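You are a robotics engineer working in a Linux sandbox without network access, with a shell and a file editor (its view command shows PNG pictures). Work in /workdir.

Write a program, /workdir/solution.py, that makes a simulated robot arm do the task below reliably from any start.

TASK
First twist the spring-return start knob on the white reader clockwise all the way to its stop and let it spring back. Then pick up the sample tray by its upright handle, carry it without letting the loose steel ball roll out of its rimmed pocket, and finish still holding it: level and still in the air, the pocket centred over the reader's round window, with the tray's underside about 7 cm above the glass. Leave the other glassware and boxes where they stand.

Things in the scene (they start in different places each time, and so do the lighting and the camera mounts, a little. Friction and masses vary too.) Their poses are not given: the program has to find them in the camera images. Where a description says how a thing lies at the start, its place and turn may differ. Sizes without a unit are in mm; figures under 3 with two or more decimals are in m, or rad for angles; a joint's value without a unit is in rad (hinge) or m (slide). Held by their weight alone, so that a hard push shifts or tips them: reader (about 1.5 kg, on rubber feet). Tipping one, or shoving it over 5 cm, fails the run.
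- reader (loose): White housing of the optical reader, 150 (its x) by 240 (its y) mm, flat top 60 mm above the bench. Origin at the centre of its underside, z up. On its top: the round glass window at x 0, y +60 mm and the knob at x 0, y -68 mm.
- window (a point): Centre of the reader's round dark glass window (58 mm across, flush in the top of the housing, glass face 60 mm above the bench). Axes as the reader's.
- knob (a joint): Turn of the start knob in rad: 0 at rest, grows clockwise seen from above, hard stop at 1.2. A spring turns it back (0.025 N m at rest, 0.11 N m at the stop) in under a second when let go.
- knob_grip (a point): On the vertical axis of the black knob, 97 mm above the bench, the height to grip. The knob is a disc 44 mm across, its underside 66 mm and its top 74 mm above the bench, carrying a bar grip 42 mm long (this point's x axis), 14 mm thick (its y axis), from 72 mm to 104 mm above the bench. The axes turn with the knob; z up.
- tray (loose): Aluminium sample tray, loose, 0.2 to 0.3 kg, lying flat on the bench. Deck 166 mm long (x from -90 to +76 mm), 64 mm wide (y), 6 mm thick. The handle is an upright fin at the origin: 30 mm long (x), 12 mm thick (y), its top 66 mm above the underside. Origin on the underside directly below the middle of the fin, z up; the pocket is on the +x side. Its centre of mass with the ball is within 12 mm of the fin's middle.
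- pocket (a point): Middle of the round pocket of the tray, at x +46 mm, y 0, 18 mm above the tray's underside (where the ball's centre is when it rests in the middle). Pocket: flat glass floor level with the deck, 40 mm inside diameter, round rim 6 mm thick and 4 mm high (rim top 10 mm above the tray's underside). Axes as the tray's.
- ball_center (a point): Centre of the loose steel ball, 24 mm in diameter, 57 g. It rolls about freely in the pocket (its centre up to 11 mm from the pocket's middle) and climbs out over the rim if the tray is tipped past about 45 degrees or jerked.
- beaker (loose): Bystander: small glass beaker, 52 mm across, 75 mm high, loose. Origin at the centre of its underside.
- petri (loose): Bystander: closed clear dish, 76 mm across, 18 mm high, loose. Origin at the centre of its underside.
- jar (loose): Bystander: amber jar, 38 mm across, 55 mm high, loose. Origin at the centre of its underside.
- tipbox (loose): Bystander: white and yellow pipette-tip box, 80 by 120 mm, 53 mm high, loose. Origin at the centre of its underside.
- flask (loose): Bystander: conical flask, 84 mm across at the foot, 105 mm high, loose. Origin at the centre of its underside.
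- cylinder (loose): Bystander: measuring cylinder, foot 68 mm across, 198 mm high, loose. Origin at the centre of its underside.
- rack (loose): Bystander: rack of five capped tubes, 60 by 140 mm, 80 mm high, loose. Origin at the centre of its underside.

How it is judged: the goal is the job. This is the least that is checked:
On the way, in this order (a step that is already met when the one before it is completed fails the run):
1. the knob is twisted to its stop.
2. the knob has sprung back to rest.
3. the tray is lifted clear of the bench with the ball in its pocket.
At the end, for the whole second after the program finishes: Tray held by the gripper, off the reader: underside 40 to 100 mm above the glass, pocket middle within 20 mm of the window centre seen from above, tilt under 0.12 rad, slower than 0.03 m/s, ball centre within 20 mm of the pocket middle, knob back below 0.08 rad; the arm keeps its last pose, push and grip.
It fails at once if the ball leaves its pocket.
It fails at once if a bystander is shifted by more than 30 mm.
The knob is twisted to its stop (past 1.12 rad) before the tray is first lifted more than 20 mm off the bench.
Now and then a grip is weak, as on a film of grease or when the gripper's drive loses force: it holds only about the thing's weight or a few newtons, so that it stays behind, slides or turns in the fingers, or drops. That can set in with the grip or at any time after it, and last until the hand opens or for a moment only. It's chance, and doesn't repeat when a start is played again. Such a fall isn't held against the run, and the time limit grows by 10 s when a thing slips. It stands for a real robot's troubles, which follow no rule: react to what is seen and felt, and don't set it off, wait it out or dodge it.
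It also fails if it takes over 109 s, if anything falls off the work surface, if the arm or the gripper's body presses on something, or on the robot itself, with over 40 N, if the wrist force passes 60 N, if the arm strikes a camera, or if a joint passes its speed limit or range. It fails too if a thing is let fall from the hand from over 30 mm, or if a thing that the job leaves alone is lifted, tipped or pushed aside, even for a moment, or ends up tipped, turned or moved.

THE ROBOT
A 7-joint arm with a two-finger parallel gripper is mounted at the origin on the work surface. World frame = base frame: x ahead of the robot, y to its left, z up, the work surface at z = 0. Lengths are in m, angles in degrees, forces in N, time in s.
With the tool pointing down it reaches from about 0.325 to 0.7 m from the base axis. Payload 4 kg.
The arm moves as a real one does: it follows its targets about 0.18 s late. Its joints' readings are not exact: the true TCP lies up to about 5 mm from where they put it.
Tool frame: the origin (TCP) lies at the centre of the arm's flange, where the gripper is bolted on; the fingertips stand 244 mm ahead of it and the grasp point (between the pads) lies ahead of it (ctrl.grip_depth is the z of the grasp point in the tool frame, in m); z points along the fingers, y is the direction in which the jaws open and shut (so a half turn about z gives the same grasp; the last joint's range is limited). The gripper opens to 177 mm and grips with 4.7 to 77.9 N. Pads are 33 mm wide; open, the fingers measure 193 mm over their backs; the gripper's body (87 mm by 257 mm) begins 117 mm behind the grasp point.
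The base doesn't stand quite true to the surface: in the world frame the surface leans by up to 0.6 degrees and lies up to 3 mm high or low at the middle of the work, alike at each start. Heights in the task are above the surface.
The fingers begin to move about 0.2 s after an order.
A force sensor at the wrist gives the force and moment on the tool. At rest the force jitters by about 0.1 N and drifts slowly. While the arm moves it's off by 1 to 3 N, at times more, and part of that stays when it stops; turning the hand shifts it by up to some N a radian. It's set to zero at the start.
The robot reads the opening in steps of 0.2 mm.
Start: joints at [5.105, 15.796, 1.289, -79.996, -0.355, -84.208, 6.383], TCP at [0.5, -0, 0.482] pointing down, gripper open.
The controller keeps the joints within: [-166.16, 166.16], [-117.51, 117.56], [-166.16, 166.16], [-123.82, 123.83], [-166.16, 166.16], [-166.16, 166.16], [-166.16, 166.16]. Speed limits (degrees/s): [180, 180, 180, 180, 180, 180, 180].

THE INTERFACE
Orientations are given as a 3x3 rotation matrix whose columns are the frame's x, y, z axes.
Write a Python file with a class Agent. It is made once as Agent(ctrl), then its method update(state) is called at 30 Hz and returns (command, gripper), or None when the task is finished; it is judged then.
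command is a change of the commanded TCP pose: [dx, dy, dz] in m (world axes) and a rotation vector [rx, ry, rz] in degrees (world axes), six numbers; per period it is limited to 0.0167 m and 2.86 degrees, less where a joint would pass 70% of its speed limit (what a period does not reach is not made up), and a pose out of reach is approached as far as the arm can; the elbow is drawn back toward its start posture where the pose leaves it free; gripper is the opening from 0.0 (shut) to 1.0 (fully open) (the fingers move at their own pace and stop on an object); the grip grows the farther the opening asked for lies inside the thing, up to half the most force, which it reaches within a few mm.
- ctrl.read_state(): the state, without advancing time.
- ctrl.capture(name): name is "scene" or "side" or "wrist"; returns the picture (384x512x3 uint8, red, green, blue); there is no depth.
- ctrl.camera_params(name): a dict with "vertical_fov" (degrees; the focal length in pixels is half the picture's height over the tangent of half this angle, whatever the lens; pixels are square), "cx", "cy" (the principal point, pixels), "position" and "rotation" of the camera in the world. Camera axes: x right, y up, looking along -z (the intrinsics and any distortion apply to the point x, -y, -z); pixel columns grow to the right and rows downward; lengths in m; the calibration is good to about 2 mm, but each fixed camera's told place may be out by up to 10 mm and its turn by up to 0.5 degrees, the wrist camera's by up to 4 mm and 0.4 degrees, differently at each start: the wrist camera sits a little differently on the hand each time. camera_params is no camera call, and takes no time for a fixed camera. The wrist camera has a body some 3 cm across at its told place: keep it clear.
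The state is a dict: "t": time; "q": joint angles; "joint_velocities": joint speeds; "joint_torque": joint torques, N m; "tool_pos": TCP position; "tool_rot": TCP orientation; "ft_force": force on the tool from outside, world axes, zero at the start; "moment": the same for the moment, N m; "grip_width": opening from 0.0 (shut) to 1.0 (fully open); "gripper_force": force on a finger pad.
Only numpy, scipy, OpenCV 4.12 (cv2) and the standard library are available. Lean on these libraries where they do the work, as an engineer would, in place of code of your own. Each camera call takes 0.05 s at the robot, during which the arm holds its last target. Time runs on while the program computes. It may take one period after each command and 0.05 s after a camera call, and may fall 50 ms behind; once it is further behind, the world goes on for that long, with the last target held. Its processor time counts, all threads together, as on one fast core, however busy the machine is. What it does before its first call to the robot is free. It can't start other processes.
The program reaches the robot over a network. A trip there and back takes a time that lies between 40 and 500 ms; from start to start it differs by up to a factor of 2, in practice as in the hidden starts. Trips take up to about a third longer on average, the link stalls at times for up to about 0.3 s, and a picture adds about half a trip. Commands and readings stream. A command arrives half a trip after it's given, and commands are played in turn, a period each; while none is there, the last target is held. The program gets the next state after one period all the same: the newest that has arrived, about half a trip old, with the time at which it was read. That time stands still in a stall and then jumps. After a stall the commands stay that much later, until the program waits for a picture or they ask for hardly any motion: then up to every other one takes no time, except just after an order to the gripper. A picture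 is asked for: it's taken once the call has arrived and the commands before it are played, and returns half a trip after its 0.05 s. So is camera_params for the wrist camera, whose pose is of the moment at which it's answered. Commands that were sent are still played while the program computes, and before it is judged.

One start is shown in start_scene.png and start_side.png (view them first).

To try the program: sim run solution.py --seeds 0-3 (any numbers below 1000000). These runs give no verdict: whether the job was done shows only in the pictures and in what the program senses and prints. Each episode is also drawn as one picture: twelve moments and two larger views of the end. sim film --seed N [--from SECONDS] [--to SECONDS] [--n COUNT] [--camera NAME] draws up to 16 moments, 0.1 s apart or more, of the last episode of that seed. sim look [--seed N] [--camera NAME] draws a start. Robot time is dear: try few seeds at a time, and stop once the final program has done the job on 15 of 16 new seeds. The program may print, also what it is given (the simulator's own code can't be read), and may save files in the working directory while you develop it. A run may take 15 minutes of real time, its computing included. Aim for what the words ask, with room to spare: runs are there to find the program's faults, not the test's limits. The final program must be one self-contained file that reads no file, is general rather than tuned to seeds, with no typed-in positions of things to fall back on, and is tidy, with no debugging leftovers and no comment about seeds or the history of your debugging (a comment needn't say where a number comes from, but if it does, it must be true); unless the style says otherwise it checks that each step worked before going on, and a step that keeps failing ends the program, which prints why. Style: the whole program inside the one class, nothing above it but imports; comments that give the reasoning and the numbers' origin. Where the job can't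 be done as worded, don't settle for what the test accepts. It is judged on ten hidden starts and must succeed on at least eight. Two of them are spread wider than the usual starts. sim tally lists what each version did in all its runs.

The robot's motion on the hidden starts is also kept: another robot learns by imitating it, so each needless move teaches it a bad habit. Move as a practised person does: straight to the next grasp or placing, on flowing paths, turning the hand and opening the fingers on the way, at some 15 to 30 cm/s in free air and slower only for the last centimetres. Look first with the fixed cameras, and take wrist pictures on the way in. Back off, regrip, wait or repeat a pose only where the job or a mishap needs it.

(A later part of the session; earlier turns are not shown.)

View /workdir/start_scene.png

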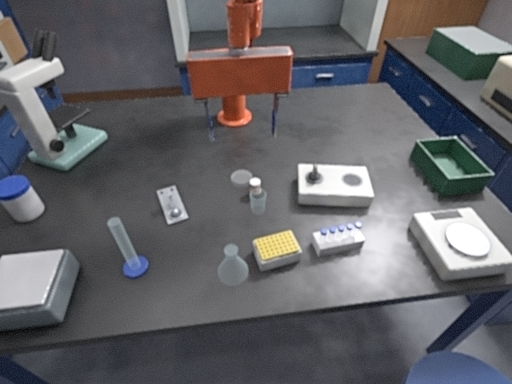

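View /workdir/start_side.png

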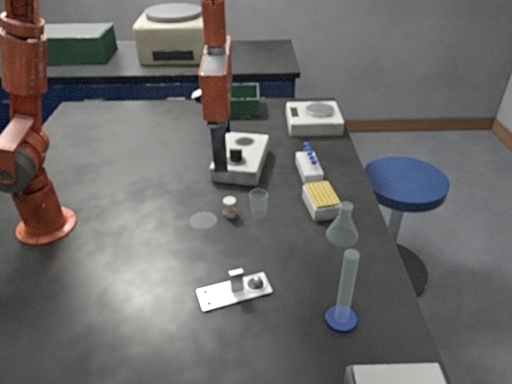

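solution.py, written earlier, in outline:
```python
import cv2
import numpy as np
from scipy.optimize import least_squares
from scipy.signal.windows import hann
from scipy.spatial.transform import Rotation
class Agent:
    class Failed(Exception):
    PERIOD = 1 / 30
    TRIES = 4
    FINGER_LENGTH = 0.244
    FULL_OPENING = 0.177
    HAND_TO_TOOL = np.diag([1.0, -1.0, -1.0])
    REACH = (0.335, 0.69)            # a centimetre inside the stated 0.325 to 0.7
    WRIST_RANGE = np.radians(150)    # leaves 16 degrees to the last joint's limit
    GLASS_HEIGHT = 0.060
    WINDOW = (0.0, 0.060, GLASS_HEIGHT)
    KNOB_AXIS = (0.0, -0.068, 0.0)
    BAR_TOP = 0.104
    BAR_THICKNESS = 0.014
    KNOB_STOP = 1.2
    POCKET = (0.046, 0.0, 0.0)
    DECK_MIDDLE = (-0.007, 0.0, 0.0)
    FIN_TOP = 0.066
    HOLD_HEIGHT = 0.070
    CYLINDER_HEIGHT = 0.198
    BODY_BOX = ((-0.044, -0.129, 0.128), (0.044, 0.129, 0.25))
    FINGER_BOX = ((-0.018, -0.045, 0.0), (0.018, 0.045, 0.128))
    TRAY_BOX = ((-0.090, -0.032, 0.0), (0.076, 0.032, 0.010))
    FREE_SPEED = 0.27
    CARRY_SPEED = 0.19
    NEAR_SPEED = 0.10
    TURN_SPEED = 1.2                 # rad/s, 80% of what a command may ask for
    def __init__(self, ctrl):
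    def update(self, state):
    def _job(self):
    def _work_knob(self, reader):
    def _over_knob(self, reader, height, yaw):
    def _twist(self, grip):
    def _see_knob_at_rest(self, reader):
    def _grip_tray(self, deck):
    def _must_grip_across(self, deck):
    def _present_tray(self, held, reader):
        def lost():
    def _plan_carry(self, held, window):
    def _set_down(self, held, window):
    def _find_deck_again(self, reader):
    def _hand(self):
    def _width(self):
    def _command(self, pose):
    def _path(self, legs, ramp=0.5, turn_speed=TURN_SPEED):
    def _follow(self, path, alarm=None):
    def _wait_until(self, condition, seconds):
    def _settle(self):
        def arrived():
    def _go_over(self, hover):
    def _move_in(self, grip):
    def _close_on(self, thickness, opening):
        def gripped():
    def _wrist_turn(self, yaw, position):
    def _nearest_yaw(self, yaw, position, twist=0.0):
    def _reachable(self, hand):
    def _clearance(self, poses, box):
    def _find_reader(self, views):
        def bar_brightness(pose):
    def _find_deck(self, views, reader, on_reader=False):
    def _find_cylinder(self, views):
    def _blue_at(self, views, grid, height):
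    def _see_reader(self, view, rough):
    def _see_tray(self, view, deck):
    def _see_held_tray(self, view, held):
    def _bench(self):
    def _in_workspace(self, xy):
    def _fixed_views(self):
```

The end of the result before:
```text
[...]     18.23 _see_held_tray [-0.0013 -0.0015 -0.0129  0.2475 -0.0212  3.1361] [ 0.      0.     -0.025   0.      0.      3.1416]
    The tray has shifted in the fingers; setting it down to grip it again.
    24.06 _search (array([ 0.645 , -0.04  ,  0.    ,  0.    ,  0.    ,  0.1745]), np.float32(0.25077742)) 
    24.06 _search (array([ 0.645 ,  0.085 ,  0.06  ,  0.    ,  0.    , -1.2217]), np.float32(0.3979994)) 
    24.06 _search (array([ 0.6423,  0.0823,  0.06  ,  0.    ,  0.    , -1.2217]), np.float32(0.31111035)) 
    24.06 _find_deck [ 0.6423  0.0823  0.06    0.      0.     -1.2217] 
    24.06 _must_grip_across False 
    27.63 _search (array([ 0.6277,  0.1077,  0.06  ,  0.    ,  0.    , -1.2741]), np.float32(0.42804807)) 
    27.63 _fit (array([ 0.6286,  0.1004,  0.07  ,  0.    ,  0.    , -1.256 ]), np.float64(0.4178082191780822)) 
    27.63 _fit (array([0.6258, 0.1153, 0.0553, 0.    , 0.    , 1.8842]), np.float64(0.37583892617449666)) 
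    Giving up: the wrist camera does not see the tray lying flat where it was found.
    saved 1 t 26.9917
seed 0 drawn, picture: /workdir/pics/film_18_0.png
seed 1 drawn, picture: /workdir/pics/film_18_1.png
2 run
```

View /workdir/pics/film_18_0.png

```bash
cd /workdir; cat > lg.py <<'E'
import pickle,sys,numpy as np,cv2
from solution import Agent
np.set_printoptions(precision=3,suppress=True,linewidth=220)
def load(k): return pickle.load(open('data/r%03d.pkl'%k,'rb'))
def show(k,t0,t1,n):
    a=Agent(None)
    for st,tg,op,names in load(k)['log'][::n]:
        if t0<=st['t']<=t1:
            a.state=st;a.target=tg;h=a._hand()
            print('%.2f'%st['t'],names[-2:],tg[[0,1,2,5]],'err',((h-tg)*1000).round(1)[[0,1,2,5]],'op %.0f w %.1f gf %.1f'%(op*1e3,a._width()*1e3,st['gripper_force']),'F',st['ft_force'].round(1),'M',st['moment'])
def mont(ks,fn='pics/t.png'):
    rows=[[p[1] for p in load(k)['pics'] if p[0]=='wrist'][1:] for k in ks]
    n=max(map(len,rows))
    cv2.imwrite(fn,np.vstack([np.hstack(r+[r[0]*0]*(n-len(r))) for r in rows])[...,::-1])
if __name__=='__main__': show(int(sys.argv[1]),*map(float,sys.argv[2:4]),int(sys.argv[4]))
E
python3 lg.py 0 0 23.5 4; python3 -c "
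import lg,cv2,numpy as np
r=[p[1] for k in (0,1) for p in lg.load(k)['pics'] if p[0]=='wrist']
r=r[1:7]+r[8:14]
cv2.imwrite('pics/t.png',np.vstack([np.hstack(r[i:i+3]) for i in range(0,12,3)])[...,::-1])"
```

View /workdir/pics/t.png

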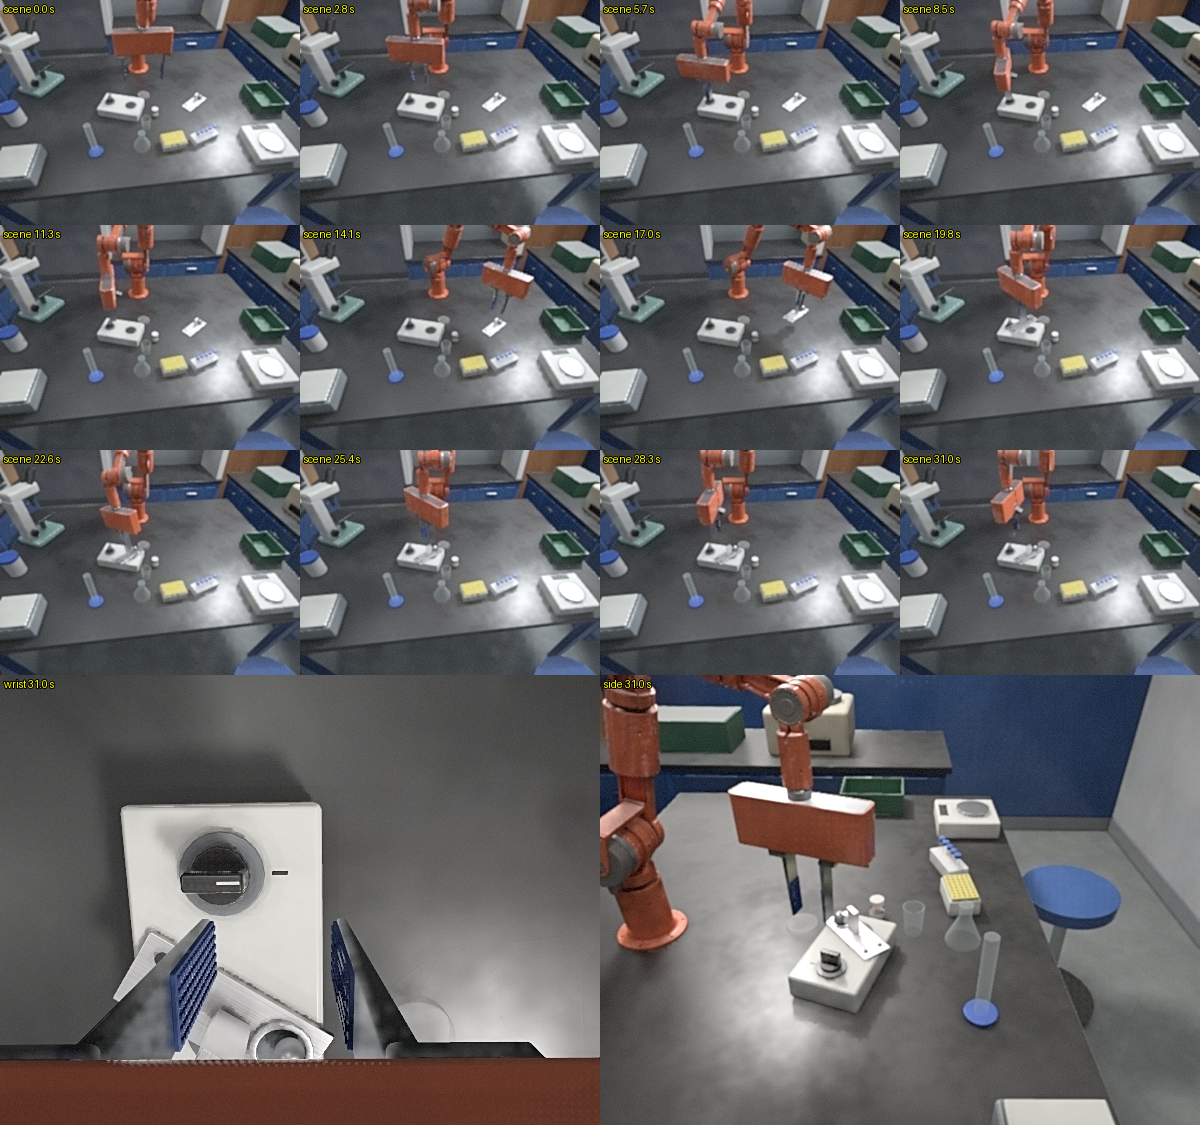

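```text
0.00 ['_go_over', '_follow'] [0.5   0.003 0.238 0.005] err [0.  0.  0.  0.1] op 64 w 177.1 gf 0.0 F [0. 0. 0.] M [-0.002 -0.001 -0.003]
1.73 ['_go_over', '_follow'] [ 0.5    0.     0.237 -0.001] err [0.9 3.3 1.5 5.8] op 64 w 177.1 gf 0.0 F [ 0. -0. -0.] M [ 0.009 -0.003 -0.006]
1.85 ['_go_over', '_follow'] [ 0.496 -0.015  0.23  -0.028] err [ 4.9 18.7  8.4 33.1] op 64 w 177.1 gf 0.0 F [ 0.2  0.1 -0. ] M [0.009 0.001 0.004]
2.02 ['_go_over', '_follow'] [ 0.488 -0.043  0.217 -0.077] err [12.  46.3 20.6 81.8] op 64 w 177.1 gf 0.0 F [0. 0. 0.] M [-0.001  0.    -0.005]
2.13 ['_go_over', '_follow'] [ 0.481 -0.074  0.204 -0.131] err [ 19.9  76.4  34.5 134.8] op 64 w 164.6 gf 0.0 F [-0.2  0.9 -0.2] M [0.072 0.03  0.001]
2.27 ['_go_over', '_follow'] [ 0.473 -0.104  0.19  -0.186] err [ 27.   96.9  45.3 172.5] op 64 w 137.5 gf 0.0 F [0.2 1.7 0.7] M [0.12  0.004 0.002]
2.41 ['_go_over', '_follow'] [ 0.465 -0.135  0.176 -0.24 ] err [ 29.1 106.1  49.5 189.5] op 64 w 110.8 gf 0.0 F [ 0.6  0.8 -0.2] M [0.074 0.003 0.01 ]
2.54 ['_go_over', '_follow'] [ 0.457 -0.165  0.163 -0.293] err [ 29.1 107.6  50.1 191.8] op 64 w 84.3 gf 0.0 F [-1.3  0.2 -0.2] M [ 0.048 -0.008 -0.001]
2.68 ['_go_over', '_follow'] [ 0.451 -0.188  0.153 -0.333] err [ 26.4  97.5  47.6 174. ] op 64 w 65.4 gf 0.0 F [-0.2  0.2 -0.5] M [ 0.012  0.011 -0.009]
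2.79 ['_go_over', '_follow'] [ 0.449 -0.196  0.149 -0.348] err [ 21.8  81.   40.7 144.6] op 64 w 64.1 gf 0.0 F [ 0.4  0.5 -0.7] M [ 0.019 -0.005 -0.017]
2.94 ['_wrist_view', '_wait_until'] [ 0.449 -0.197  0.149 -0.349] err [12.8 47.3 25.8 85. ] op 64 w 63.9 gf 0.0 F [ 1.   0.7 -0.2] M [ 0.01  -0.002 -0.003]
3.04 ['_wrist_view', '_wait_until'] [ 0.449 -0.197  0.149 -0.349] err [ 7.  25.8 16.4 46.5] op 64 w 63.9 gf 0.0 F [0.1 0.2 0.7] M [ 0.015 -0.014 -0.001]
3.65 ['_move_in', '_follow'] [ 0.449 -0.197  0.148 -0.349] err [-0.9 -2.8  1.  -4.9] op 64 w 63.9 gf 0.0 F [-0.2  0.2 -0.4] M [ 0.01   0.002 -0.001]
3.82 ['_move_in', '_follow'] [ 0.452 -0.194  0.143 -0.345] err [-3.3 -4.6  6.5 -6.4] op 64 w 63.9 gf 0.0 F [ 0.4  0.3 -0.2] M [ 0.031 -0.011 -0.003]
3.93 ['_move_in', '_follow'] [ 0.455 -0.191  0.131 -0.341] err [ -6.6  -8.1  18.4 -11.9] op 64 w 63.9 gf 0.0 F [-0.2  0.3 -0.5] M [ 0.025 -0.001  0.001]
4.08 ['_move_in', '_follow'] [ 0.455 -0.191  0.118 -0.34 ] err [ -7.   -8.9  31.4 -13.4] op 64 w 63.9 gf 0.0 F [-0.2  0.1  0.1] M [ 0.024  0.021 -0.001]
4.20 ['_move_in', '_follow'] [ 0.455 -0.191  0.104 -0.34 ] err [ -5.7  -8.2  42.4 -12.3] op 64 w 63.9 gf 0.0 F [ 0.2 -0.1  0.6] M [ 0.007  0.012 -0.002]
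4.35 ['_move_in', '_follow'] [ 0.455 -0.191  0.093 -0.34 ] err [-2.7 -5.7 44.1 -8.9] op 64 w 63.9 gf 0.0 F [ 0.1 -0.5 -0.6] M [ 0.006 -0.002 -0.006]
4.48 ['_move_in', '_follow'] [ 0.455 -0.191  0.09  -0.34 ] err [-1.2 -4.  35.9 -6.3] op 64 w 63.9 gf 0.0 F [ 0.1  0.6 -0.1] M [ 0.027 -0.011 -0.006]
4.58 ['_close_on', '_wait_until'] [ 0.455 -0.191  0.089 -0.34 ] err [-0.8 -3.4 27.1 -4.9] op 12 w 63.9 gf 0.0 F [ 0.3  0.4 -0.5] M [ 0.034 -0.013 -0.008]
4.76 ['_close_on', '_wait_until'] [ 0.455 -0.191  0.089 -0.34 ] err [-0.8 -3.3 10.2 -4.5] op 12 w 63.9 gf 0.0 F [ 0.2 -0.4 -0.6] M [ 0.012 -0.016  0.002]
4.89 ['_close_on', '_wait_until'] [ 0.455 -0.191  0.089 -0.34 ] err [-0.8 -3.2  3.1 -4.9] op 12 w 63.9 gf 0.0 F [ 0.2  0.1 -0.4] M [ 0.031 -0.008  0.004]
5.01 ['_close_on', '_wait_until'] [ 0.455 -0.191  0.089 -0.34 ] err [-0.6 -3.3  1.1 -5.2] op 12 w 63.9 gf 0.0 F [ 0.1  0.  -0.4] M [ 0.019 -0.002  0.005]
5.15 ['_close_on', '_wait_until'] [ 0.455 -0.191  0.089 -0.34 ] err [-0.6 -3.4  0.4 -5.2] op 12 w 53.2 gf 0.0 F [-0.3 -0.  -0.3] M [ 0.011 -0.     0.006]
5.26 ['_close_on', '_wait_until'] [ 0.455 -0.191  0.089 -0.34 ] err [-0.7 -3.4  0.1 -5.2] op 12 w 32.6 gf 0.0 F [-0.  -0.2  0.1] M [ 0.013 -0.003 -0.008]
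5.42 ['_close_on', '_wait_until'] [ 0.455 -0.191  0.089 -0.34 ] err [-0.2 -2.1 -0.2  0.1] op 12 w 13.7 gf 39.0 F [-0.7  4.1  4.7] M [1.194 0.143 0.011]
5.55 ['_twist', '_follow'] [ 0.455 -0.191  0.089 -0.341] err [-0.2 -2.1 -0.2 -0.7] op 12 w 13.7 gf 39.0 F [-1.7  3.8  8.5] M [1.149 0.462 0.01 ]
5.69 ['_twist', '_follow'] [ 0.455 -0.191  0.089 -0.362] err [-0.1 -2.1 -0.3 20.7] op 12 w 13.7 gf 39.0 F [-2.8  4.5 11.1] M [1.325 0.758 0.022]
5.83 ['_twist', '_follow'] [ 0.455 -0.191  0.089 -0.436] err [-0.2 -2.1 -0.3 94.8] op 12 w 13.7 gf 39.0 F [-2.7  4.5 11.1] M [1.307 0.74  0.015]
5.91 ['_twist', '_follow'] [ 0.455 -0.191  0.089 -0.55 ] err [ -0.2  -2.1  -0.3 208.3] op 12 w 13.7 gf 39.0 F [-2.7  4.5 11. ] M [1.294 0.719 0.013]
6.09 ['_twist', '_follow'] [ 0.455 -0.191  0.089 -0.67 ] err [ -0.1  -2.1  -0.3 315.3] op 12 w 13.7 gf 39.0 F [-2.5  4.8 10.6] M [1.293 0.724 0.028]
6.22 ['_twist', '_follow'] [ 0.455 -0.191  0.089 -0.79 ] err [ -0.2  -2.1  -0.2 392.4] op 12 w 13.7 gf 39.0 F [-0.   3.4  6.8] M [1.213 0.06  0.035]
6.33 ['_twist', '_follow'] [ 0.455 -0.191  0.089 -0.91 ] err [ -0.3  -2.1  -0.2 436.5] op 12 w 13.7 gf 38.9 F [1.3 3.3 5. ] M [ 1.039 -0.376  0.047]
6.44 ['_twist', '_follow'] [ 0.455 -0.191  0.089 -1.03 ] err [ -0.3  -2.1  -0.2 468.2] op 12 w 13.7 gf 38.9 F [1.5 3.5 4.1] M [ 1.038 -0.318  0.047]
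6.62 ['_twist', '_follow'] [ 0.455 -0.191  0.089 -1.15 ] err [ -0.4  -2.1  -0.2 426.9] op 12 w 13.7 gf 38.9 F [1.6 3.2 4.5] M [ 0.976 -0.285  0.065]
6.75 ['_twist', '_follow'] [ 0.455 -0.191  0.089 -1.27 ] err [ -0.4  -2.1  -0.2 434.8] op 12 w 13.7 gf 38.9 F [2.  2.9 4.5] M [ 0.965 -0.285  0.071]
6.88 ['_twist', '_follow'] [ 0.455 -0.191  0.089 -1.39 ] err [ -0.4  -2.1  -0.2 434.8] op 12 w 13.7 gf 38.9 F [2.9 2.9 5. ] M [ 0.913 -0.334  0.078]
7.02 ['_twist', '_follow'] [ 0.455 -0.191  0.089 -1.497] err [ -0.4  -2.1  -0.2 422.3] op 12 w 13.7 gf 38.9 F [2.3 2.3 4.1] M [ 0.865 -0.293  0.086]
7.16 ['_twist', '_follow'] [ 0.455 -0.191  0.089 -1.557] err [ -0.5  -2.   -0.3 354.8] op 12 w 13.7 gf 38.9 F [2.9 2.9 5.2] M [ 0.836 -0.302  0.093]
7.28 ['_twist', '_follow'] [ 0.455 -0.191  0.089 -1.57 ] err [ -0.5  -2.   -0.3 262.5] op 12 w 13.7 gf 38.9 F [2.7 1.9 3.8] M [ 0.809 -0.281  0.103]
7.42 ['_settle', '_wait_until'] [ 0.455 -0.191  0.089 -1.57 ] err [ -0.5  -2.   -0.3 141.8] op 12 w 13.7 gf 38.9 F [2.1 1.8 4.2] M [ 0.767 -0.253  0.111]
7.56 ['_settle', '_wait_until'] [ 0.455 -0.191  0.089 -1.57 ] err [-0.6 -2.  -0.3 54. ] op 12 w 13.7 gf 38.9 F [2.9 2.1 4.1] M [ 0.755 -0.256  0.108]
7.65 ['_settle', '_wait_until'] [ 0.455 -0.191  0.089 -1.57 ] err [-0.6 -1.9 -0.3 23.9] op 12 w 13.7 gf 38.9 F [2.7 1.6 4. ] M [ 0.762 -0.266  0.215]
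7.81 ['_settle', '_wait_until'] [ 0.455 -0.191  0.089 -1.57 ] err [-0.6 -1.9 -0.3  4.5] op 12 w 13.7 gf 39.0 F [2.8 1.9 7.5] M [ 0.745 -0.219  0.615]
7.94 ['_settle', '_wait_until'] [ 0.455 -0.191  0.089 -1.57 ] err [-0.5 -2.  -0.3  2.1] op 12 w 13.7 gf 39.0 F [ 1.4  2.5 11.3] M [0.927 0.09  0.663]
8.08 ['_settle', '_wait_until'] [ 0.455 -0.191  0.089 -1.57 ] err [-0.5 -2.  -0.3  1.5] op 12 w 13.7 gf 39.0 F [-0.2  2.7  8.4] M [0.983 0.552 0.663]
8.22 ['_settle', '_wait_until'] [ 0.455 -0.191  0.089 -1.57 ] err [-0.5 -2.  -0.3  1.3] op 12 w 13.7 gf 39.0 F [-0.3  2.6  8.6] M [0.981 0.545 0.678]
8.33 ['_settle', '_wait_until'] [ 0.455 -0.191  0.089 -1.57 ] err [-0.5 -2.  -0.3  1.3] op 12 w 13.7 gf 39.0 F [0.2 2.2 8.1] M [0.902 0.412 0.669]
8.48 ['_settle', '_wait_until'] [ 0.455 -0.191  0.089 -1.57 ] err [-0.5 -2.  -0.3  1.3] op 12 w 13.7 gf 39.0 F [0.7 2.  7.6] M [0.816 0.249 0.655]
8.62 ['_settle', '_wait_until'] [ 0.455 -0.191  0.089 -1.57 ] err [-0.5 -2.  -0.3  1.3] op 12 w 13.7 gf 39.0 F [1.2 1.7 7.1] M [0.751 0.116 0.662]
8.76 ['_settle', '_wait_until'] [ 0.455 -0.191  0.089 -1.57 ] err [-0.6 -2.  -0.3  1.3] op 12 w 13.7 gf 39.0 F [1.7 1.6 6.7] M [ 0.674 -0.011  0.664]
8.88 ['_work_knob', '_wait_until'] [ 0.455 -0.191  0.089 -1.57 ] err [-0.6 -2.  -0.2  1.3] op 64 w 13.7 gf 39.0 F [1.6 1.4 6.6] M [ 0.663 -0.02   0.663]
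9.02 ['_work_knob', '_wait_until'] [ 0.455 -0.191  0.089 -1.57 ] err [-0.6 -2.  -0.3  1.3] op 64 w 13.7 gf 39.0 F [1.6 1.5 6.8] M [ 0.658 -0.015  0.667]
9.15 ['_work_knob', '_wait_until'] [ 0.455 -0.191  0.089 -1.57 ] err [-0.6 -2.  -0.2  1.3] op 64 w 13.7 gf 39.0 F [1.6 1.5 6.7] M [ 0.665 -0.007  0.667]
9.22 ['_work_knob', '_wait_until'] [ 0.455 -0.191  0.089 -1.57 ] err [-0.6 -2.  -0.2  1.3] op 64 w 13.7 gf 39.0 F [1.5 1.4 6.7] M [ 0.655 -0.007  0.664]
9.43 ['_work_knob', '_wait_until'] [ 0.455 -0.191  0.089 -1.57 ] err [-0.1 -3.1 -1.3 -5.3] op 64 w 26.2 gf 0.7 F [ 1.7 -0.7 -0.3] M [ 0.231 -0.25   0.025]
9.54 ['_work_knob', '_wait_until'] [ 0.455 -0.191  0.089 -1.57 ] err [-0.9 -3.7 -1.1 -6.3] op 64 w 48.5 gf 0.0 F [ 0.8 -1.2 -0.5] M [-0.053  0.005 -0.009]
9.68 ['_wrist_view', '_wait_until'] [ 0.455 -0.191  0.089 -1.57 ] err [-0.8 -3.4 -0.4 -6.1] op 64 w 62.9 gf 0.0 F [ 0.6 -1.5  0. ] M [-0.046 -0.026 -0.015]
10.39 ['_go_over', '_follow'] [ 0.455 -0.191  0.09  -1.57 ] err [-1.  -2.6  0.1 -5.2] op 60 w 63.9 gf 0.0 F [ 0.7 -1.2 -0.1] M [-0.048 -0.008  0.001]
10.56 ['_go_over', '_follow'] [ 0.455 -0.191  0.095 -1.57 ] err [-1.1 -2.6 -5.7 -5.3] op 60 w 63.9 gf 0.0 F [ 0.6 -1.1  0.1] M [-0.045 -0.012 -0.016]
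10.65 ['_go_over', '_follow'] [ 0.455 -0.187  0.112 -1.565] err [ -1.   -6.4 -22.4 -10.3] op 60 w 63.9 gf 0.0 F [ 0.7 -1.1  0.1] M [-0.043 -0.016 -0.01 ]
10.82 ['_go_over', '_follow'] [ 0.455 -0.169  0.127 -1.541] err [ -0.9 -24.3 -36.5 -34.3] op 60 w 62.8 gf 0.0 F [ 0.6 -1.4  0. ] M [-0.045 -0.031 -0.006]
10.92 ['_go_over', '_follow'] [ 0.454 -0.137  0.13  -1.498] err [ -2.  -55.9 -38.4 -77.5] op 60 w 60.3 gf 0.0 F [ 0.9 -1.1 -0.8] M [-0.026 -0.01  -0.012]
11.07 ['_go_over', '_follow'] [ 0.453 -0.101  0.13  -1.45 ] err [  -2.1  -90.5  -26.4 -125.1] op 60 w 60.0 gf 0.0 F [ 0.5 -1.  -1.3] M [-0.047 -0.008 -0.008]
11.22 ['_go_over', '_follow'] [ 0.452 -0.065  0.13  -1.402] err [   0.3 -117.4   -9.9 -161.5] op 60 w 60.0 gf 0.0 F [-0.9 -1.8 -1.3] M [-0.172  0.037 -0.011]
11.32 ['_go_over', '_follow'] [ 0.452 -0.029  0.13  -1.354] err [   4.2 -131.5   -1.5 -179.2] op 60 w 60.0 gf 0.0 F [-0.6 -2.2  0.3] M [-0.09  -0.013 -0.018]
11.49 ['_go_over', '_follow'] [ 0.451  0.007  0.13  -1.306] err [   4.1 -125.3    1.7 -172. ] op 60 w 60.0 gf 0.0 F [ 0.4 -0.5 -1.9] M [-0.032 -0.011 -0.006]
11.59 ['_go_over', '_follow'] [ 0.45   0.043  0.13  -1.257] err [   3.4 -134.1    2.1 -184.5] op 60 w 60.0 gf 0.0 F [-0.  -0.5  0.3] M [-0.035 -0.003 -0.004]
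11.75 ['_go_over', '_follow'] [ 0.449  0.079  0.13  -1.209] err [   3.3 -125.9    2.3 -173.3] op 60 w 60.0 gf 0.0 F [ 1.  -1.5  0.1] M [ 0.028 -0.015 -0.012]
11.88 ['_go_over', '_follow'] [ 0.448  0.115  0.13  -1.161] err [   3.1 -126.3    2.3 -174.3] op 60 w 60.0 gf 0.0 F [ 0.3 -1.9 -0.7] M [-0.034 -0.024 -0.015]
12.03 ['_go_over', '_follow'] [ 0.447  0.151  0.13  -1.113] err [   2.9 -124.1    2.4 -172.3] op 60 w 60.0 gf 0.0 F [ 0.8 -1.5 -0.6] M [-0.03  -0.004 -0.009]
12.14 ['_go_over', '_follow'] [ 0.447  0.187  0.13  -1.065] err [   2.9 -128.7    2.2 -179. ] op 60 w 60.0 gf 0.0 F [ 1.5 -1.1 -0.6] M [-0.027 -0.029 -0.016]
12.28 ['_go_over', '_follow'] [ 0.446  0.222  0.13  -1.017] err [   0.9 -127.2    2.6 -176.7] op 60 w 60.0 gf 0.0 F [ 0.6 -0.5 -0.6] M [-0.048  0.006 -0.016]
12.41 ['_go_over', '_follow'] [ 0.445  0.258  0.13  -0.969] err [   1.  -129.6    2.8 -180.4] op 60 w 60.0 gf 0.0 F [-0.1  0.2 -0.6] M [-0.027 -0.007 -0.008]
12.55 ['_go_over', '_follow'] [ 0.444  0.294  0.13  -0.922] err [   0.9 -126.7    2.9 -177. ] op 60 w 60.0 gf 0.0 F [0.4 0.5 0.7] M [-0.012 -0.015 -0.012]
12.67 ['_go_over', '_follow'] [ 0.444  0.32   0.13  -0.887] err [   0.7 -121.6    3.  -170.4] op 60 w 60.0 gf 0.0 F [-0.3 -1.  -0.6] M [-0.018 -0.001 -0.003]
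12.82 ['_go_over', '_follow'] [ 0.443  0.33   0.13  -0.874] err [  -0.1  -88.8    3.1 -126.8] op 60 w 60.0 gf 0.0 F [ 0.5 -0.7 -0.1] M [-0.023 -0.019 -0.009]
12.91 ['_wrist_view', '_wait_until'] [ 0.443  0.33   0.13  -0.873] err [ -0.7 -67.3   3.2 -98.1] op 60 w 60.0 gf 0.0 F [ 0.6 -0.5 -0.5] M [ 0.001 -0.021 -0.002]
13.07 ['_wrist_view', '_wait_until'] [ 0.443  0.33   0.13  -0.873] err [ -0.8 -26.6   3.2 -45.3] op 60 w 60.0 gf 0.0 F [1.7 1.2 0.1] M [ 0.108 -0.052 -0.006]
13.70 ['_move_in', '_follow'] [ 0.443  0.33   0.129 -0.873] err [-0.8 -3.4  1.4 -5.2] op 38 w 60.0 gf 0.0 F [ 0.2 -0.3 -0.1] M [-0.007  0.001 -0.   ]
13.81 ['_move_in', '_follow'] [ 0.444  0.331  0.119 -0.881] err [-1.5 -3.6 11.3  2.2] op 38 w 60.0 gf 0.0 F [ 0.1 -0.3 -0. ] M [-0.008  0.     0.001]
13.95 ['_move_in', '_follow'] [ 0.445  0.331  0.098 -0.896] err [-2.9 -4.1 32.2 17.5] op 38 w 60.0 gf 0.0 F [ 0.  -0.1  0. ] M [-0.006  0.006 -0.013]
14.10 ['_move_in', '_follow'] [ 0.446  0.332  0.078 -0.908] err [-4.3 -4.9 51.7 28.6] op 38 w 56.8 gf 0.0 F [-0.  -0.1  0.7] M [-0.017  0.004 -0.014]
14.22 ['_move_in', '_follow'] [ 0.447  0.332  0.063 -0.911] err [-3.  -4.  61.7 27.7] op 38 w 40.9 gf 0.0 F [ 0.8 -0.3  0.9] M [-0.008 -0.025 -0.002]
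14.35 ['_move_in', '_follow'] [ 0.447  0.332  0.049 -0.911] err [-1.6 -2.7 57.7 15.9] op 38 w 38.1 gf 0.0 F [ 0.8 -0.  -0. ] M [ 0.002 -0.022  0.002]
14.47 ['_move_in', '_follow'] [ 0.447  0.332  0.036 -0.911] err [-0.9 -2.5 52.8  5.2] op 38 w 38.1 gf 0.0 F [ 0.9 -0.2  0.3] M [-0.014 -0.024 -0.014]
14.62 ['_move_in', '_follow'] [ 0.447  0.332  0.029 -0.911] err [-0.5 -2.5 40.2 -2.6] op 38 w 37.9 gf 0.0 F [ 0.4 -0.6 -0.3] M [-0.019 -0.014 -0.015]
14.77 ['_move_in', '_follow'] [ 0.447  0.332  0.028 -0.911] err [-0.8 -2.8 27.2 -4.5] op 38 w 37.9 gf 0.0 F [0.6 0.  0.6] M [-0.012 -0.012 -0.004]
14.88 ['_close_on', '_wait_until'] [ 0.447  0.332  0.028 -0.911] err [-0.7 -2.8 17.9 -5.3] op 0 w 37.9 gf 0.0 F [ 0.7 -0.9 -0.5] M [-0.02  -0.022 -0.006]
15.02 ['_close_on', '_wait_until'] [ 0.447  0.332  0.028 -0.911] err [-1.  -3.   6.9 -6.1] op 0 w 37.9 gf 0.0 F [ 0.2 -0.7 -0.9] M [-0.008 -0.005  0.004]
15.17 ['_close_on', '_wait_until'] [ 0.447  0.332  0.028 -0.911] err [-1.  -3.1  1.7 -5.7] op 0 w 37.9 gf 0.0 F [-0.1 -0.3 -0.1] M [-0.014 -0.006 -0.018]
15.29 ['_close_on', '_wait_until'] [ 0.447  0.332  0.028 -0.911] err [-1.  -3.1  0.7 -5.5] op 0 w 36.6 gf 0.0 F [ 0.4 -0.3  0.1] M [-0.008 -0.025 -0.007]
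15.40 ['_close_on', '_wait_until'] [ 0.447  0.332  0.028 -0.911] err [-1.3 -3.4  0.2 -5.3] op 0 w 19.5 gf 0.0 F [ 0.4 -0.6  0.1] M [-0.017 -0.008 -0.011]
15.57 ['_close_on', '_wait_until'] [ 0.447  0.332  0.028 -0.911] err [-1.1 -3.2  0.2 -2.3] op 0 w 11.8 gf 38.9 F [1.5 0.4 4.1] M [ 0.225 -0.207 -0.003]
15.70 ['_present_tray', '_follow'] [ 0.447  0.332  0.028 -0.911] err [-1.1 -3.2 -0.3 -2.4] op 0 w 11.8 gf 38.9 F [ 0.4 -0.3  4.8] M [0.016 0.057 0.001]
15.79 ['_present_tray', '_follow'] [ 0.447  0.332  0.032 -0.911] err [-1.1 -3.2 -4.7 -2.4] op 0 w 11.8 gf 38.9 F [ 0.5 -0.3  4.5] M [ 0.019  0.044 -0.002]
15.96 ['_present_tray', '_follow'] [ 0.447  0.332  0.044 -0.911] err [ -1.1  -3.2 -16.8  -2.4] op 0 w 11.8 gf 38.9 F [ 0.2 -0.3  4.4] M [ 0.031  0.045 -0.011]
16.09 ['_present_tray', '_follow'] [ 0.447  0.332  0.064 -0.911] err [ -1.2  -3.2 -36.5  -2.6] op 0 w 11.8 gf 38.9 F [ 0.5 -0.4  2.2] M [ 0.029 -0.037  0.041]
16.23 ['_present_tray', '_follow'] [ 0.447  0.332  0.088 -0.911] err [ -2.5  -4.  -59.7  -4. ] op 0 w 11.8 gf 38.9 F [ 0.6 -0.4 -3.3] M [-0.014 -0.004 -0.004]
16.37 ['_present_tray', '_follow'] [ 0.447  0.331  0.112 -0.911] err [ -3.2  -4.4 -76.8  -4.6] op 0 w 11.8 gf 38.9 F [ 0.2 -1.2 -4.1] M [-0.033  0.013  0.002]
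16.50 ['_present_tray', '_follow'] [ 0.447  0.328  0.133 -0.911] err [ -2.3  -0.3 -80.5  -4.8] op 0 w 11.8 gf 38.9 F [ 0.8 -0.1 -3.1] M [-0.01  -0.036 -0.005]
16.61 ['_present_tray', '_follow'] [ 0.449  0.318  0.147 -0.911] err [ -3.6  10.3 -77.2  -4.8] op 0 w 11.8 gf 38.9 F [ 0.6 -0.3 -3.4] M [-0.023 -0.021 -0.003]
16.77 ['_present_tray', '_follow'] [ 0.452  0.3    0.154 -0.911] err [ -6.7  28.8 -55.7  -4.8] op 0 w 11.8 gf 38.9 F [ 0.2 -0.3 -3. ] M [-0.02  -0.025 -0.01 ]
16.86 ['_present_tray', '_follow'] [ 0.457  0.276  0.155 -0.911] err [-11.1  52.3 -41.3  -3.5] op 0 w 11.8 gf 38.9 F [ 1.1 -0.4 -2.5] M [ 0.006 -0.02  -0.006]
17.03 ['_present_tray', '_follow'] [ 0.461  0.251  0.155 -0.911] err [-14.9  70.6 -17.1  -1. ] op 0 w 11.8 gf 38.9 F [-0.   0.6 -1.2] M [0.096 0.012 0.005]
17.16 ['_present_tray', '_follow'] [ 0.466  0.227  0.156 -0.911] err [-16.4  81.5  -6.5  -2.3] op 0 w 11.8 gf 38.9 F [-0.2  0.8 -2.5] M [ 0.012  0.052 -0.007]
17.29 ['_present_tray', '_follow'] [ 0.47   0.202  0.156 -0.911] err [-15.1  85.9  -0.7  -4.1] op 0 w 11.8 gf 38.9 F [-0.1  0.1 -2.7] M [ 0.002  0.019 -0.006]
17.43 ['_present_tray', '_follow'] [ 0.475  0.177  0.156 -0.911] err [-16.4  85.5   0.3  -5.1] op 0 w 11.8 gf 38.9 F [-0.2 -0.  -3.7] M [-0.03  -0.004 -0.001]
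17.56 ['_present_tray', '_follow'] [ 0.479  0.153  0.156 -0.911] err [-16.6  85.6   0.6  -5.4] op 0 w 11.8 gf 38.9 F [ 0.   0.7 -4.5] M [-0.021 -0.003 -0.015]
17.69 ['_present_tray', '_follow'] [ 0.484  0.128  0.157 -0.911] err [-16.6  85.6   0.7  -5.5] op 0 w 11.8 gf 38.9 F [-0.4  0.4 -2.9] M [-0.003 -0.022  0.003]
17.80 ['_present_tray', '_follow'] [ 0.488  0.103  0.157 -0.911] err [-17.5  90.2   0.7  -5.5] op 0 w 11.8 gf 38.9 F [ 0.8 -0.4 -2.3] M [-0.019 -0.018 -0.008]
17.95 ['_present_tray', '_follow'] [ 0.493  0.079  0.157 -0.911] err [-16.9  87.2   0.7  -5.5] op 0 w 11.8 gf 38.9 F [ 0.3  1.1 -2. ] M [-0.025 -0.018 -0.003]
18.08 ['_present_tray', '_follow'] [ 0.497  0.054  0.158 -0.911] err [-17.   87.2   0.7  -5.5] op 0 w 11.8 gf 38.9 F [ 0.8  0.3 -3. ] M [-0.009 -0.029 -0.001]
18.23 ['_present_tray', '_follow'] [ 0.501  0.029  0.158 -0.911] err [-16.4  84.1   0.8  -5.5] op 0 w 11.8 gf 38.9 F [-0.2 -1.2 -3.4] M [-0.027 -0.027 -0.006]
18.35 ['_present_tray', '_follow'] [ 0.506  0.004  0.158 -0.911] err [-17.1  87.2   0.7  -5.5] op 0 w 11.8 gf 38.9 F [ 0.9 -0.1 -2.3] M [-0.016 -0.046 -0.   ]
18.49 ['_present_tray', '_follow'] [ 0.51  -0.02   0.158 -0.911] err [-18.1  85.4   0.8  -5.5] op 0 w 11.8 gf 38.9 F [ 0.3 -0.2 -3.2] M [-0.017 -0.011 -0.005]
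18.62 ['_present_tray', '_follow'] [ 0.515 -0.045  0.159 -0.911] err [-19.3  86.8   1.3  -5.6] op 0 w 11.8 gf 38.9 F [-0.2  0.7 -3.1] M [-0.017  0.007 -0.001]
18.73 ['_present_tray', '_follow'] [ 0.519 -0.069  0.159 -0.911] err [-20.   90.5   1.4  -8.2] op 0 w 11.8 gf 38.9 F [ 0.4 -0.2 -2.7] M [-0.052 -0.005 -0.007]
18.86 ['_present_tray', '_follow'] [ 0.523 -0.089  0.159 -0.911] err [-19.9  90.9   1.5  -5.2] op 0 w 11.8 gf 38.9 F [ 0.6  1.3 -3.1] M [ 0.026 -0.007 -0.   ]
19.02 ['_present_tray', '_follow'] [ 0.525 -0.102  0.159 -0.911] err [-16.6  73.    1.7  -5.4] op 0 w 11.8 gf 38.9 F [ 0.4 -0.5 -3. ] M [-0.024 -0.05  -0.007]
19.14 ['_present_tray', '_follow'] [ 0.526 -0.106  0.159 -0.911] err [-13.5  56.    1.9  -5.6] op 0 w 11.8 gf 38.9 F [ 0.  -0.8 -2.7] M [-0.02  -0.023  0.003]
19.27 ['_present_tray', '_follow'] [ 0.526 -0.107  0.159 -0.911] err [-9.4 33.1  2.2 -6.1] op 0 w 11.8 gf 38.9 F [-0.1 -0.4 -3.3] M [-0.033 -0.047  0.01 ]
19.43 ['_wrist_view', '_wait_until'] [ 0.526 -0.107  0.159 -0.911] err [ -5.7   9.4   2.2 -11.9] op 0 w 11.8 gf 38.9 F [ 0.6 -1.7 -3.3] M [-0.216 -0.023 -0.01 ]
20.02 ['_set_down', '_follow'] [ 0.526 -0.107  0.159 -0.911] err [-0.5 -1.9  0.3 -2.4] op 0 w 11.8 gf 38.9 F [ 0.4 -0.  -2.9] M [-0.006 -0.017 -0.01 ]
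20.15 ['_set_down', '_follow'] [ 0.525 -0.106  0.158 -0.91 ] err [ 0.7 -2.4  1.9 -2. ] op 0 w 11.8 gf 38.9 F [ 0.7 -0.1 -2.7] M [ 0.018 -0.031 -0.002]
20.23 ['_set_down', '_follow'] [ 0.521 -0.102  0.152 -0.909] err [ 4.2 -7.1  7.9 -4.4] op 0 w 11.8 gf 38.9 F [ 0.4 -0.3 -3. ] M [-0.008 -0.016 -0.016]
20.39 ['_set_down', '_follow'] [ 0.516 -0.096  0.143 -0.907] err [  9.8 -13.8  16.8  -7.7] op 0 w 11.8 gf 38.9 F [ 0.6 -0.4 -2.8] M [-0.013 -0.028 -0.005]
20.54 ['_set_down', '_follow'] [ 0.51  -0.089  0.133 -0.905] err [ 14.6 -20.3  23.8  -9.9] op 0 w 11.8 gf 38.9 F [ 1.1 -0.5 -2.5] M [-0.07  -0.049 -0.005]
20.67 ['_set_down', '_follow'] [ 0.504 -0.083  0.124 -0.903] err [ 17.4 -23.1  28.6 -10.5] op 0 w 11.8 gf 38.9 F [ 1.1 -0.2 -3.1] M [-0.052 -0.009 -0.004]
20.79 ['_set_down', '_follow'] [ 0.499 -0.078  0.115 -0.902] err [ 16.6 -23.4  30.3 -10.3] op 0 w 11.8 gf 38.9 F [ 0.8 -0.9 -2.5] M [-0.128 -0.006 -0.012]
20.93 ['_set_down', '_follow'] [ 0.497 -0.075  0.108 -0.901] err [ 12.6 -19.8  28.4  -8.6] op 0 w 11.8 gf 38.9 F [ 0.  -0.6 -3.5] M [-0.161  0.128 -0.001]
21.06 ['_set_down', '_follow'] [ 0.497 -0.075  0.103 -0.901] err [  7.  -13.9  24.6  -6.3] op 0 w 11.8 gf 38.9 F [ 0.2 -0.8 -2.9] M [-0.255  0.228  0.015]
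21.19 ['_set_down', '_follow'] [ 0.497 -0.075  0.097 -0.901] err [ 1.6 -8.4 21.  -4.7] op 0 w 11.8 gf 38.9 F [ 0.6 -0.3 -2.2] M [-0.289  0.289 -0.007]
21.35 ['_set_down', '_follow'] [ 0.497 -0.075  0.092 -0.901] err [-1.4 -4.9 17.6 -4.8] op 0 w 11.8 gf 38.9 F [ 0.4 -0.4 -2.3] M [-0.353  0.315  0.005]
21.48 ['_set_down', '_follow'] [ 0.497 -0.075  0.087 -0.901] err [-1.3 -4.1 17.5 -5.4] op 0 w 11.8 gf 38.9 F [ 0.2 -0.2 -2.9] M [-0.366  0.339 -0.01 ]
21.61 ['_set_down', '_follow'] [ 0.497 -0.075  0.084 -0.901] err [-0.6 -3.3 17.2 -4.4] op 0 w 11.8 gf 38.9 F [ 0.6 -0.1 -2.9] M [-0.373  0.321 -0.009]
21.70 ['_set_down', '_follow'] [ 0.497 -0.075  0.083 -0.901] err [-0.6 -2.7 14.7 -3.6] op 0 w 11.8 gf 38.9 F [ 0.3 -0.2 -2.6] M [-0.336  0.316 -0.012]
21.85 ['_settle', '_wait_until'] [ 0.497 -0.075  0.083 -0.901] err [ 1.1 -3.2 10.2 -3.4] op 0 w 11.8 gf 39.0 F [0.2 1.1 8.7] M [-0.197 -0.138  0.059]
22.01 ['_settle', '_wait_until'] [ 0.497 -0.075  0.083 -0.901] err [ 2.4 -3.   8.7 -3.5] op 0 w 11.9 gf 39.2 F [-6.4  2.7 33. ] M [1.114 0.864 0.372]
22.14 ['_settle', '_wait_until'] [ 0.497 -0.075  0.083 -0.901] err [ 3.4 -3.2  8.6 -6.2] op 0 w 11.9 gf 39.3 F [-7.9  2.4 40.1] M [1.427 1.138 0.492]
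22.15 ['_settle', '_wait_until'] [ 0.497 -0.075  0.083 -0.901] err [ 3.4 -3.2  8.6 -6.4] op 0 w 11.9 gf 39.3 F [-8.2  2.4 40.2] M [1.448 1.149 0.494]
22.35 ['_settle', '_wait_until'] [ 0.497 -0.075  0.083 -0.901] err [ 3.7 -3.2  8.5 -7. ] op 0 w 12.1 gf 39.3 F [-9.1  2.5 43.3] M [1.523 1.293 0.552]
22.53 ['_settle', '_wait_until'] [ 0.497 -0.075  0.083 -0.901] err [ 3.7 -3.2  8.5 -7. ] op 0 w 12.1 gf 39.4 F [-9.4  2.5 44.6] M [1.557 1.346 0.575]
22.66 ['_settle', '_wait_until'] [ 0.497 -0.075  0.083 -0.901] err [ 3.7 -3.2  8.5 -6.9] op 0 w 12.1 gf 39.4 F [-9.7  2.5 45.2] M [1.592 1.364 0.591]
22.79 ['_settle', '_wait_until'] [ 0.497 -0.075  0.083 -0.901] err [ 3.7 -3.2  8.5 -6.8] op 0 w 12.1 gf 39.4 F [-9.9  2.7 46. ] M [1.641 1.405 0.606]
22.93 ['_settle', '_wait_until'] [ 0.497 -0.075  0.083 -0.901] err [ 3.7 -3.2  8.5 -6.7] op 0 w 12.1 gf 39.4 F [-10.    2.9  46.2] M [1.639 1.407 0.606]
23.08 ['_settle', '_wait_until'] [ 0.497 -0.075  0.083 -0.901] err [ 3.7 -3.2  8.5 -6.6] op 0 w 12.1 gf 39.4 F [-10.    2.7  46.2] M [1.626 1.39  0.61 ]
23.22 ['_settle', '_wait_until'] [ 0.497 -0.075  0.083 -0.901] err [ 3.7 -3.2  8.5 -6.6] op 0 w 12.1 gf 39.4 F [-10.    2.8  46.2] M [1.615 1.387 0.595]
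23.35 ['_find_deck_again', '_wait_until'] [ 0.497 -0.075  0.083 -0.901] err [ 3.7 -3.2  8.5 -6.5] op 50 w 12.1 gf 39.4 F [-9.9  2.8 46.2] M [1.614 1.378 0.607]
23.45 ['_find_deck_again', '_wait_until'] [ 0.497 -0.075  0.083 -0.901] err [ 3.7 -3.2  8.5 -6.4] op 50 w 12.1 gf 39.4 F [-10.2   3.   46.3] M [1.661 1.416 0.609]
```

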